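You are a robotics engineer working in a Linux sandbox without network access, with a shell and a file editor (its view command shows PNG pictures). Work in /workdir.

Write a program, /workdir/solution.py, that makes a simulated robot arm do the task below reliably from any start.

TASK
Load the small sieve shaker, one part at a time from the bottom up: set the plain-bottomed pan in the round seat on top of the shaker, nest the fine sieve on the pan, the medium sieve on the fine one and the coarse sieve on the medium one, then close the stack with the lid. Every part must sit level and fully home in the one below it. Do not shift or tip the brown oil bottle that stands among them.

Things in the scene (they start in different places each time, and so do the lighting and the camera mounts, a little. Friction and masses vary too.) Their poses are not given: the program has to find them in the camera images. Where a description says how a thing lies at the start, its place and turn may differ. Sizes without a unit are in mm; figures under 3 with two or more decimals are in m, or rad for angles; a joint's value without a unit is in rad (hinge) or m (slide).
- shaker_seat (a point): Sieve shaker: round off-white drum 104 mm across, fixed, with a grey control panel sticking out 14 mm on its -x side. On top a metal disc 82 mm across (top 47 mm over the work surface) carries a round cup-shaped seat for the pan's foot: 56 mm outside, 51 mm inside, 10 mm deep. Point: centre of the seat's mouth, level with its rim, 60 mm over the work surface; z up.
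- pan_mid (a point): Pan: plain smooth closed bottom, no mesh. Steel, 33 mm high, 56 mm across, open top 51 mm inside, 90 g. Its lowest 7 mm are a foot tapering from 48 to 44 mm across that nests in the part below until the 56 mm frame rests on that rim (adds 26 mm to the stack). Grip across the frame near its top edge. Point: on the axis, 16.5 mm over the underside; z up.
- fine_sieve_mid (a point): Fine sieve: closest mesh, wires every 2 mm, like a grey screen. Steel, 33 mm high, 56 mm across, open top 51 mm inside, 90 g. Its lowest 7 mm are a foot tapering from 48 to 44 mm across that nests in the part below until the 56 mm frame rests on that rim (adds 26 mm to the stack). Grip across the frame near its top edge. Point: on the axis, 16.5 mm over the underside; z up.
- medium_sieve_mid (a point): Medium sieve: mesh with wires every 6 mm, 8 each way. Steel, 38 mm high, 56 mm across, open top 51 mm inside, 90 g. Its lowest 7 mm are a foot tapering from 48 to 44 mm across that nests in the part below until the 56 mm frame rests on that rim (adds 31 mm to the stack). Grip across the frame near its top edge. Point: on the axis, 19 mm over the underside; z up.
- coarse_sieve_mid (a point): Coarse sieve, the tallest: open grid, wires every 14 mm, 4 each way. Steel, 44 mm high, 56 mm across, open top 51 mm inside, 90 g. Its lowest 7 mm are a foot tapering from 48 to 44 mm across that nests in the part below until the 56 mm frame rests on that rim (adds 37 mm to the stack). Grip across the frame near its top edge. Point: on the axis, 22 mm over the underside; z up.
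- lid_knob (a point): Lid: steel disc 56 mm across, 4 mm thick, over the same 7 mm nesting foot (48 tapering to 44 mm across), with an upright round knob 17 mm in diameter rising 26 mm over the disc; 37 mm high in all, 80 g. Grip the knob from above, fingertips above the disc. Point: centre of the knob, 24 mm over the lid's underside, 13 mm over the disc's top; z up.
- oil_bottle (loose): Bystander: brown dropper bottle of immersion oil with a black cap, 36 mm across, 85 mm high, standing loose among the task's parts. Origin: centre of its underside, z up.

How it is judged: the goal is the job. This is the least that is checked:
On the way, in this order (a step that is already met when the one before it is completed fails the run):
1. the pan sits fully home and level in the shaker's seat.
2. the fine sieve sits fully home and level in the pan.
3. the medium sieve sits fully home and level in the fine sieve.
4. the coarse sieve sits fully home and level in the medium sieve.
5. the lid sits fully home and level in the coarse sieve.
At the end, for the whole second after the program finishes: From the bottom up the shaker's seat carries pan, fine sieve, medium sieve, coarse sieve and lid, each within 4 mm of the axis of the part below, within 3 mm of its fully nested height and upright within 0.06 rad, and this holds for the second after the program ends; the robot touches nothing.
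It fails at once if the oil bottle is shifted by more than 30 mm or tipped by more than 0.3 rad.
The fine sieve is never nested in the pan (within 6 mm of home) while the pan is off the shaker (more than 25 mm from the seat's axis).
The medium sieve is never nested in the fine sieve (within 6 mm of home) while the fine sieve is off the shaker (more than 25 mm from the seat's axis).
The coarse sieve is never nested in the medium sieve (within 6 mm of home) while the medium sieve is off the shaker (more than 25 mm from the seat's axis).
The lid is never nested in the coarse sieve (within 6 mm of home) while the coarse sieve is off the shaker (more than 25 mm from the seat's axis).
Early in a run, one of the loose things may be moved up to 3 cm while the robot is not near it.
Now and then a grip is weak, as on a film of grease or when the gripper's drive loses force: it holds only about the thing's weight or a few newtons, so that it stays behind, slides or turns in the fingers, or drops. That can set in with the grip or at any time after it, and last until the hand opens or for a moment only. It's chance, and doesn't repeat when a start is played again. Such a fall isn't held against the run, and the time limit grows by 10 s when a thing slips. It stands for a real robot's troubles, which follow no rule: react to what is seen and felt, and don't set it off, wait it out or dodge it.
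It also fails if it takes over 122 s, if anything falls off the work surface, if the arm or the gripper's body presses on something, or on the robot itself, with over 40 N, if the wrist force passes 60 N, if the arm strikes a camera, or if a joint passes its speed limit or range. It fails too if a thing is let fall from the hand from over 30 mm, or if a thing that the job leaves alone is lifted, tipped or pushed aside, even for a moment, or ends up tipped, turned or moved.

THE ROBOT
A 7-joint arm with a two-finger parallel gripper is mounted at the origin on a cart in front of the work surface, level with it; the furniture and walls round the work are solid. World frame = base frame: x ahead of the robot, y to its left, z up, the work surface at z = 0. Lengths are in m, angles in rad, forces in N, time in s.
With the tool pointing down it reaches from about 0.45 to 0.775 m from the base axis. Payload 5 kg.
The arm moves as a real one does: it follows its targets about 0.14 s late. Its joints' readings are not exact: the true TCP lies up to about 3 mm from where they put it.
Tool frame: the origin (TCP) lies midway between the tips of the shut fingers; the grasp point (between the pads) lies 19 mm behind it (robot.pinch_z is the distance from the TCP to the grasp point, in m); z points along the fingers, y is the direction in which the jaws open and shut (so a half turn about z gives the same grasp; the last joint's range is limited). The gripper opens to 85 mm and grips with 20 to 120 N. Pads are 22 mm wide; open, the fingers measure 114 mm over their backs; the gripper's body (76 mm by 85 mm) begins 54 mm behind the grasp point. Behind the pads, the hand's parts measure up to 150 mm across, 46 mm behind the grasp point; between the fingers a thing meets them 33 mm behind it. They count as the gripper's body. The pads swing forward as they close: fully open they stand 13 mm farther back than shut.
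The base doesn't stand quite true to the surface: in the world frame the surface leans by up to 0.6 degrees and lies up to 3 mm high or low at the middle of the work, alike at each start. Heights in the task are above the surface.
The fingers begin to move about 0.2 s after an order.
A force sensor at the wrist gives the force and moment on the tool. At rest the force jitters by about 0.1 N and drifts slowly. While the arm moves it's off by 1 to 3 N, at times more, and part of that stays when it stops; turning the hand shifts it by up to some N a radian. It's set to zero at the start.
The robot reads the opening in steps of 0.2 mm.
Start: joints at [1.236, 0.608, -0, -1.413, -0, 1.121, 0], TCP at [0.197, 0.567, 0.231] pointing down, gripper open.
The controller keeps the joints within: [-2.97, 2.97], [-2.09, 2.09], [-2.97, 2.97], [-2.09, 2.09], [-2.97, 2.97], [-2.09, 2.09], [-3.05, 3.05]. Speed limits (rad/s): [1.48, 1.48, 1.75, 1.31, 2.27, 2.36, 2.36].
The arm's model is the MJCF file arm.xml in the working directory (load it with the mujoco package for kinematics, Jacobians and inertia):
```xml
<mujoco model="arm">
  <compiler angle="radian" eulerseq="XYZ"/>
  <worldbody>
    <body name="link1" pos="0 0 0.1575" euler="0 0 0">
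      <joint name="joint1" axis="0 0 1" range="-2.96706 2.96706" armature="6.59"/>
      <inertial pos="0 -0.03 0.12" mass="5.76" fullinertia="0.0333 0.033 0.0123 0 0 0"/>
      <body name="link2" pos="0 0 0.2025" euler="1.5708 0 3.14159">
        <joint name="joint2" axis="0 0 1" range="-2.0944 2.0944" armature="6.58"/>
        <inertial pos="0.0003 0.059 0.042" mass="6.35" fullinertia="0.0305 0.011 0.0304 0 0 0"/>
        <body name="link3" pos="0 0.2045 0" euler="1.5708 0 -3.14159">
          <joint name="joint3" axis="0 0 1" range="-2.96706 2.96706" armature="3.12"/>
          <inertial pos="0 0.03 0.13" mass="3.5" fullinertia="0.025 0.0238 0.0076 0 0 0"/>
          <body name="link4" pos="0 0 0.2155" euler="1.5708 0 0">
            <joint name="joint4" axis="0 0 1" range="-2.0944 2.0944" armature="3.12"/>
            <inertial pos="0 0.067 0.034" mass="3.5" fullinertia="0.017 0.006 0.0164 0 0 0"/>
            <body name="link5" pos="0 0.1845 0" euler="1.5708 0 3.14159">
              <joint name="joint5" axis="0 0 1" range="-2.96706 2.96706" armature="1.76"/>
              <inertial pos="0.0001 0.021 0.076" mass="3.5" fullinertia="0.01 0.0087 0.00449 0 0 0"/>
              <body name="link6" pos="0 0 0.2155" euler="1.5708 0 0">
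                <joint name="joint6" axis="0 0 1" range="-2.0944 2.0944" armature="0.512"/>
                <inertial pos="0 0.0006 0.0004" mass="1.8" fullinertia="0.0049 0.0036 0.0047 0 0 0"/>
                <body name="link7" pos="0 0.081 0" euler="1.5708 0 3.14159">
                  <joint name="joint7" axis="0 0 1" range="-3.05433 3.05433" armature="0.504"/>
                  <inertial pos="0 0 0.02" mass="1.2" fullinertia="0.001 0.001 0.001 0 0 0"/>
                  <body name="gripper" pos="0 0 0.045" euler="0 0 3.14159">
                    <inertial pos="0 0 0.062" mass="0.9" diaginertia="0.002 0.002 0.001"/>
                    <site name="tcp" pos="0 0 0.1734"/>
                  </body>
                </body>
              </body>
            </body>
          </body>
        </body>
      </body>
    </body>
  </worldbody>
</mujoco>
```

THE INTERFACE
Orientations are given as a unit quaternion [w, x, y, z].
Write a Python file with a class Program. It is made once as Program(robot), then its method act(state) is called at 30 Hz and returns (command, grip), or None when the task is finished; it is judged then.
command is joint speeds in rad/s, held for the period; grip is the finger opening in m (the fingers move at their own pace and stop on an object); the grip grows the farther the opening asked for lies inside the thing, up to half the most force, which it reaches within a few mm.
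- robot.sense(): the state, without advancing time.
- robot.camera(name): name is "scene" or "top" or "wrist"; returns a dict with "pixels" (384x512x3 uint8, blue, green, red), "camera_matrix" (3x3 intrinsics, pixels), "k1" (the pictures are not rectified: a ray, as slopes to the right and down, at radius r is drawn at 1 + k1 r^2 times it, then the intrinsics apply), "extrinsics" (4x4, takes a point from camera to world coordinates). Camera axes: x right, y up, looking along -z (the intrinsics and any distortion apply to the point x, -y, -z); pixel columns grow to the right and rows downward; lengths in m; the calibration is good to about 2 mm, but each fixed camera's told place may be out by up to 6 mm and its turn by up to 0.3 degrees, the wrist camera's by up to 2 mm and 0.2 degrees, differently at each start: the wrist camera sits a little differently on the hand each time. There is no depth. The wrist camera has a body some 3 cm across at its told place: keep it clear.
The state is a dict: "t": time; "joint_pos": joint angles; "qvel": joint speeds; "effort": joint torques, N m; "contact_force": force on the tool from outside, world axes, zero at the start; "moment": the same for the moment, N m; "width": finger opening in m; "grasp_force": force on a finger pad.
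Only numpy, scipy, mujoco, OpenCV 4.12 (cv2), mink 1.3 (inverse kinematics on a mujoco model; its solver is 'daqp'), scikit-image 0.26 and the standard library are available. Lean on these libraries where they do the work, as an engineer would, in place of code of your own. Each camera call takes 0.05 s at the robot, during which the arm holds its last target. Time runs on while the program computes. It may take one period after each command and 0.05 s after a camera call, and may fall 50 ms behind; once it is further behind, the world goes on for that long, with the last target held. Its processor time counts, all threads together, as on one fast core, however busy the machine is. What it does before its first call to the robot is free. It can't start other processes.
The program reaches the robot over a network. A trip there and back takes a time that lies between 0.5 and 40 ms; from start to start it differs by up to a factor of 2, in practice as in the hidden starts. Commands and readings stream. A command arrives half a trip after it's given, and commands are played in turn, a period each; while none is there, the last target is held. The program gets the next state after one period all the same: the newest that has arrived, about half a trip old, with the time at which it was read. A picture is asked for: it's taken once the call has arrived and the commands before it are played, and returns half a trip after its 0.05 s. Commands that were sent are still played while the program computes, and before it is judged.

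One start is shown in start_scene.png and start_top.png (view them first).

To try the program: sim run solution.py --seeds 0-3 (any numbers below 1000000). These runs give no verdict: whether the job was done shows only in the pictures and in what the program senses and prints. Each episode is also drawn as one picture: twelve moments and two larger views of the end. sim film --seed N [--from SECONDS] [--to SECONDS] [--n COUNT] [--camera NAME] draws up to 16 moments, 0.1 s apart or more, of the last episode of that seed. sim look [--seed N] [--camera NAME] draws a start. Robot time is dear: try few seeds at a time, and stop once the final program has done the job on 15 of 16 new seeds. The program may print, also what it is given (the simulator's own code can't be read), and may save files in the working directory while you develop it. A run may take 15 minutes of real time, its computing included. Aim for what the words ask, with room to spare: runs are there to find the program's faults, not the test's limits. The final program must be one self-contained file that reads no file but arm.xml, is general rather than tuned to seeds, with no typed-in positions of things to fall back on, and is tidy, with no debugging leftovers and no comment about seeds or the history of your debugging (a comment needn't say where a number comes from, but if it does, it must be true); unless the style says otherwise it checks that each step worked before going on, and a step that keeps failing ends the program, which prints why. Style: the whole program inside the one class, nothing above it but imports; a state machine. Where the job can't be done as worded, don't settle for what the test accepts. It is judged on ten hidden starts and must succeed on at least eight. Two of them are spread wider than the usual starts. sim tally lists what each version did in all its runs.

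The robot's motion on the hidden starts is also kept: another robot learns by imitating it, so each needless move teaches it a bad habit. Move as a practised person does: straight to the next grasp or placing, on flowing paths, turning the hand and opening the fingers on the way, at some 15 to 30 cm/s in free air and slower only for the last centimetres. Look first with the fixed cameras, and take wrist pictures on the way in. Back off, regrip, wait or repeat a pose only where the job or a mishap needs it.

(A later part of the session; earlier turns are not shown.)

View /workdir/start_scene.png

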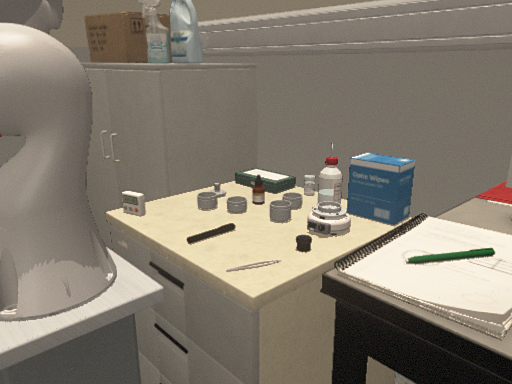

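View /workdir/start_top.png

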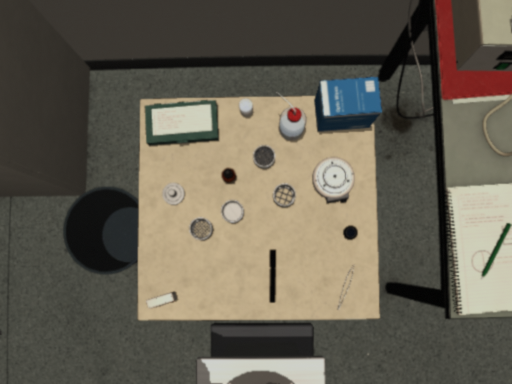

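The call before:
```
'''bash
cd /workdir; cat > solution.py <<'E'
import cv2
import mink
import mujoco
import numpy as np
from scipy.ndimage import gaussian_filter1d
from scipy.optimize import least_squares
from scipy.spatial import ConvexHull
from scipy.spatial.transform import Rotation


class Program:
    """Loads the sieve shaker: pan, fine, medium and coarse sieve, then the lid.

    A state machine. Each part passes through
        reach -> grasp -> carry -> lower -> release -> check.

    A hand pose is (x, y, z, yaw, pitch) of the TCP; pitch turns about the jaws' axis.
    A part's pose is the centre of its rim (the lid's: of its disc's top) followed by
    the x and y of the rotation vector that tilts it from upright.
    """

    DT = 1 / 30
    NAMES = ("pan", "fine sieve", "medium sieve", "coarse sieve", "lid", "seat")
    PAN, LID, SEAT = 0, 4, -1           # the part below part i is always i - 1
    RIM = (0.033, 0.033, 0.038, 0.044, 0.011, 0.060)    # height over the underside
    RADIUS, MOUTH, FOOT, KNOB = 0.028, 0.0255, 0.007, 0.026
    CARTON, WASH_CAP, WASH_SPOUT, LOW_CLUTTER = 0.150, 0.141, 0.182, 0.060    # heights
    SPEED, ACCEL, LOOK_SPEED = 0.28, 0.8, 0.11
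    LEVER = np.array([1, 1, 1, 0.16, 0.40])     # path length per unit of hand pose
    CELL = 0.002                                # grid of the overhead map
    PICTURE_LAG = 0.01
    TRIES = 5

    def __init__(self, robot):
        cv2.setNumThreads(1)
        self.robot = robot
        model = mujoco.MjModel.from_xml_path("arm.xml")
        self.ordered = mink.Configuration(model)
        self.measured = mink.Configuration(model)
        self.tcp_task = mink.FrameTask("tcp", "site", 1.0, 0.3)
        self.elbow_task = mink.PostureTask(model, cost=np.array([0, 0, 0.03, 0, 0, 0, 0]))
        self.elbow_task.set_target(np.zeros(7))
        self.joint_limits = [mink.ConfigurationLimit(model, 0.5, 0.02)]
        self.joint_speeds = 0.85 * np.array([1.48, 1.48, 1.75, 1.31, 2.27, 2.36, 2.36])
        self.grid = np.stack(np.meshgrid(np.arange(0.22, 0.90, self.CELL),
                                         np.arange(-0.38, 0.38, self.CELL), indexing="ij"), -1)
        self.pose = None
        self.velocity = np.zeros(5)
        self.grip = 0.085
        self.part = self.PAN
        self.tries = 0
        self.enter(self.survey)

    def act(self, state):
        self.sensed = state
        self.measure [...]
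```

View /workdir/pics/map1.png

```text
31 True [] {np.float64(0.15), np.float64(0.11599999999999999), np.float64(0.06), np.float64(0.182)}
0.04577803611755371 278
seed 0: ran (35.61 s)
  peaks : {'wrist_N': 36.71, 'joint_speed': 0.54}
  printed:
    5.4 s: the pan could not be lined up with the seat
    The shaker is loaded.
seed 0 drawn, picture: /workdir/pics/film_21_0.png
SEED 0
0.00 == survey 0 F0.0 Fxy0.0 grasp 0.0-0.0 w85.4 yaw1.24 cpu0.07
0.17 == reach 0 F3.9 Fxy3.9 grasp 0.0-0.0 w80.0 yaw1.33 cpu0.04
2.88 reach fit 0 [-5.1, -1.0, -1.3, -1.1, 1.8] 0.83
3.46 == grasp 0 F37.4 Fxy6.0 grasp 0.0-29.5 w54.8 yaw1.33 cpu0.02
3.91 == carry 0 F38.3 Fxy7.1 grasp 29.4-31.0 w54.6 yaw1.30 cpu0.03
5.41 carry fit 0 [1.2, -0.4, -1.1, -3.7, 4.2] 0.8
5.41 carry fit -1 [4.0, 12.4, -2.2, 0.0, -0.1] 0.22
6.15 carry fit 0 [0.0, 0.1, 0.0, 0.8, 1.2] 0.79
6.15 carry fit -1 [2.4, -1.7, -5.3, -2.4, 0.4] 0.6
6.67 == lower 0 F4.0 Fxy1.1 grasp 31.0-31.5 w54.6 yaw1.30 cpu0.00
7.30 release [-0.1, 0.1, 1.8, -4.0, 7.3]
7.33 == release 0 F3.9 Fxy1.2 grasp 0.0-31.8 w60.3 yaw1.30 cpu0.02
7.62 check fit 0 [-0.0, -0.2, 1.6, -9.2, 11.4] 0.79
7.62 == check 1 F0.2 Fxy0.2 grasp 0.0-0.0 w65.1 yaw1.30 cpu0.02
7.72 == reach 1 F4.7 Fxy4.5 grasp 0.0-0.0 w80.0 yaw1.28 cpu0.03
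8.93 reach fit 1 [-3.2, -3.2, -2.0, 0.3, 1.6] 0.93
9.47 == grasp 1 F28.8 Fxy6.6 grasp 0.0-30.3 w54.8 yaw1.28 cpu0.01
9.93 == carry 1 F31.2 Fxy7.9 grasp 30.9-31.6 w54.6 yaw1.30 cpu0.02
11.19 carry fit 1 [1.5, 0.3, -1.4, -0.1, 8.0] 0.89
11.19 carry fit 0 [-1.2, 0.3, 0.0, -3.7, -0.0] 0.59
11.63 == lower 1 F10.2 Fxy2.7 grasp 31.6-32.6 w54.6 yaw1.30 cpu0.00
12.47 release [0.1, 0.0, 0.2, 0.2, 9.7]
12.50 == release 1 F16.6 Fxy4.0 grasp 0.0-33.2 w60.3 yaw1.30 cpu0.01
12.78 check fit 1 [0.2, -0.1, 0.2, -2.4, 12.7] 0.87
12.78 == check 2 F0.4 Fxy0.4 grasp 0.0-0.0 w65.3 yaw1.30 cpu0.02
12.90 == reach 2 F4.2 Fxy3.0 grasp 0.0-0.0 w80.0 yaw0.51 cpu0.03
14.27 reach fit 2 [-4.3, -2.4, -2.2, 0.6, 3.4] 0.82
14.84 == grasp 2 F34.7 Fxy5.5 grasp 0.0-30.7 w54.8 yaw0.51 cpu0.02
15.29 == carry 2 F33.8 Fxy5.6 grasp 31.1-32.0 w54.6 yaw0.46 cpu0.03
16.62 carry fit 2 [0.8, -1.1, -1.7, 2.3, 7.7] 0.82
16.62 carry fit 1 [-3.5, 0.6, 0.0, -0.4, 17.3] 0.86
17.11 == lower 2 F9.1 Fxy2.4 grasp 32.0-32.8 w54.6 yaw0.46 cpu0.00
17.98 release [0.2, -0.1, -0.1, 3.1, 11.0]
18.01 == release 2 F14.5 Fxy2.2 grasp 0.0-33.4 w59.3 yaw0.46 cpu0.01
18.28 check fit 2 [0.2, -0.1, -0.1, 4.0, 15.4] 0.86
18.28 == check 3 F2.3 Fxy2.3 grasp 0.0-0.0 w64.0 yaw0.46 cpu0.02
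18.40 == reach 3 F5.0 Fxy5.0 grasp 0.0-0.0 w80.0 yaw0.52 cpu0.03
20.80 reach fit 3 [-8.1, -2.5, 0.3, 0.3, 10.1] 0.77
21.38 == grasp 3 F34.1 Fxy6.2 grasp 0.0-29.5 w54.8 yaw0.52 cpu0.01
21.82 == carry 3 F30.5 Fxy6.3 grasp 31.2-32.0 w54.6 yaw0.46 cpu0.03
24.26 carry fit 3 [1.4, -0.8, -1.0, -0.8, 0.4] 0.83
24.26 carry fit 2 [-0.9, 0.6, 0.0, -1.2, 20.1] 0.81
24.71 == lower 3 F6.8 Fxy2.8 grasp 32.0-32.7 w54.6 yaw0.46 cpu0.00
25.54 release [0.1, -0.1, 0.2, 0.1, 10.6]
25.57 == release 3 F12.2 Fxy2.0 grasp 0.0-33.2 w60.3 yaw0.46 cpu0.02
25.86 check fit 3 [0.0, -0.3, -0.1, 5.1, 18.4] 0.83
25.86 == check 4 F2.1 Fxy2.0 grasp 0.0-0.0 w65.3 yaw0.46 cpu0.02
25.97 == reach 4 F5.3 Fxy5.3 grasp 0.0-0.0 w44.9 yaw0.27 cpu0.02
28.40 reach fit 4 [-6.4, 1.3, -0.5, 0.6, -0.3] 0.86
28.95 == grasp 4 F16.5 Fxy3.8 grasp 0.0-27.2 w15.8 yaw0.27 cpu0.02
29.40 == carry 4 F15.8 Fxy4.6 grasp 28.4-32.7 w15.8 yaw0.32 cpu0.02
31.87 carry fit 4 [1.8, -1.0, -0.8, 14.0, 27.5] 0.64
31.87 carry fit 3 [-1.0, 0.9, 0.0, 0.1, 15.9] 0.71
32.31 == lower 4 F4.6 Fxy3.8 grasp 28.4-28.4 w15.8 yaw0.32 cpu0.00
33.17 release [0.1, -0.1, -0.1, 14.5, 27.3]
33.21 == release 4 F4.2 Fxy2.8 grasp 0.0-28.4 w24.2 yaw0.32 cpu0.00
33.51 == withdraw 4 F4.9 Fxy4.9 grasp 0.0-0.0 w44.9 yaw0.32 cpu0.00
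34.21 check fit 4 [-0.4, 0.1, -0.4, 37.0, 20.1] 0.68
34.21 == check 4 F2.3 Fxy2.3 grasp 0.0-0.0 w44.9 yaw0.32 cpu0.01

real	1m7.413s
user	0m0.037s
sys	0m0.011s
```

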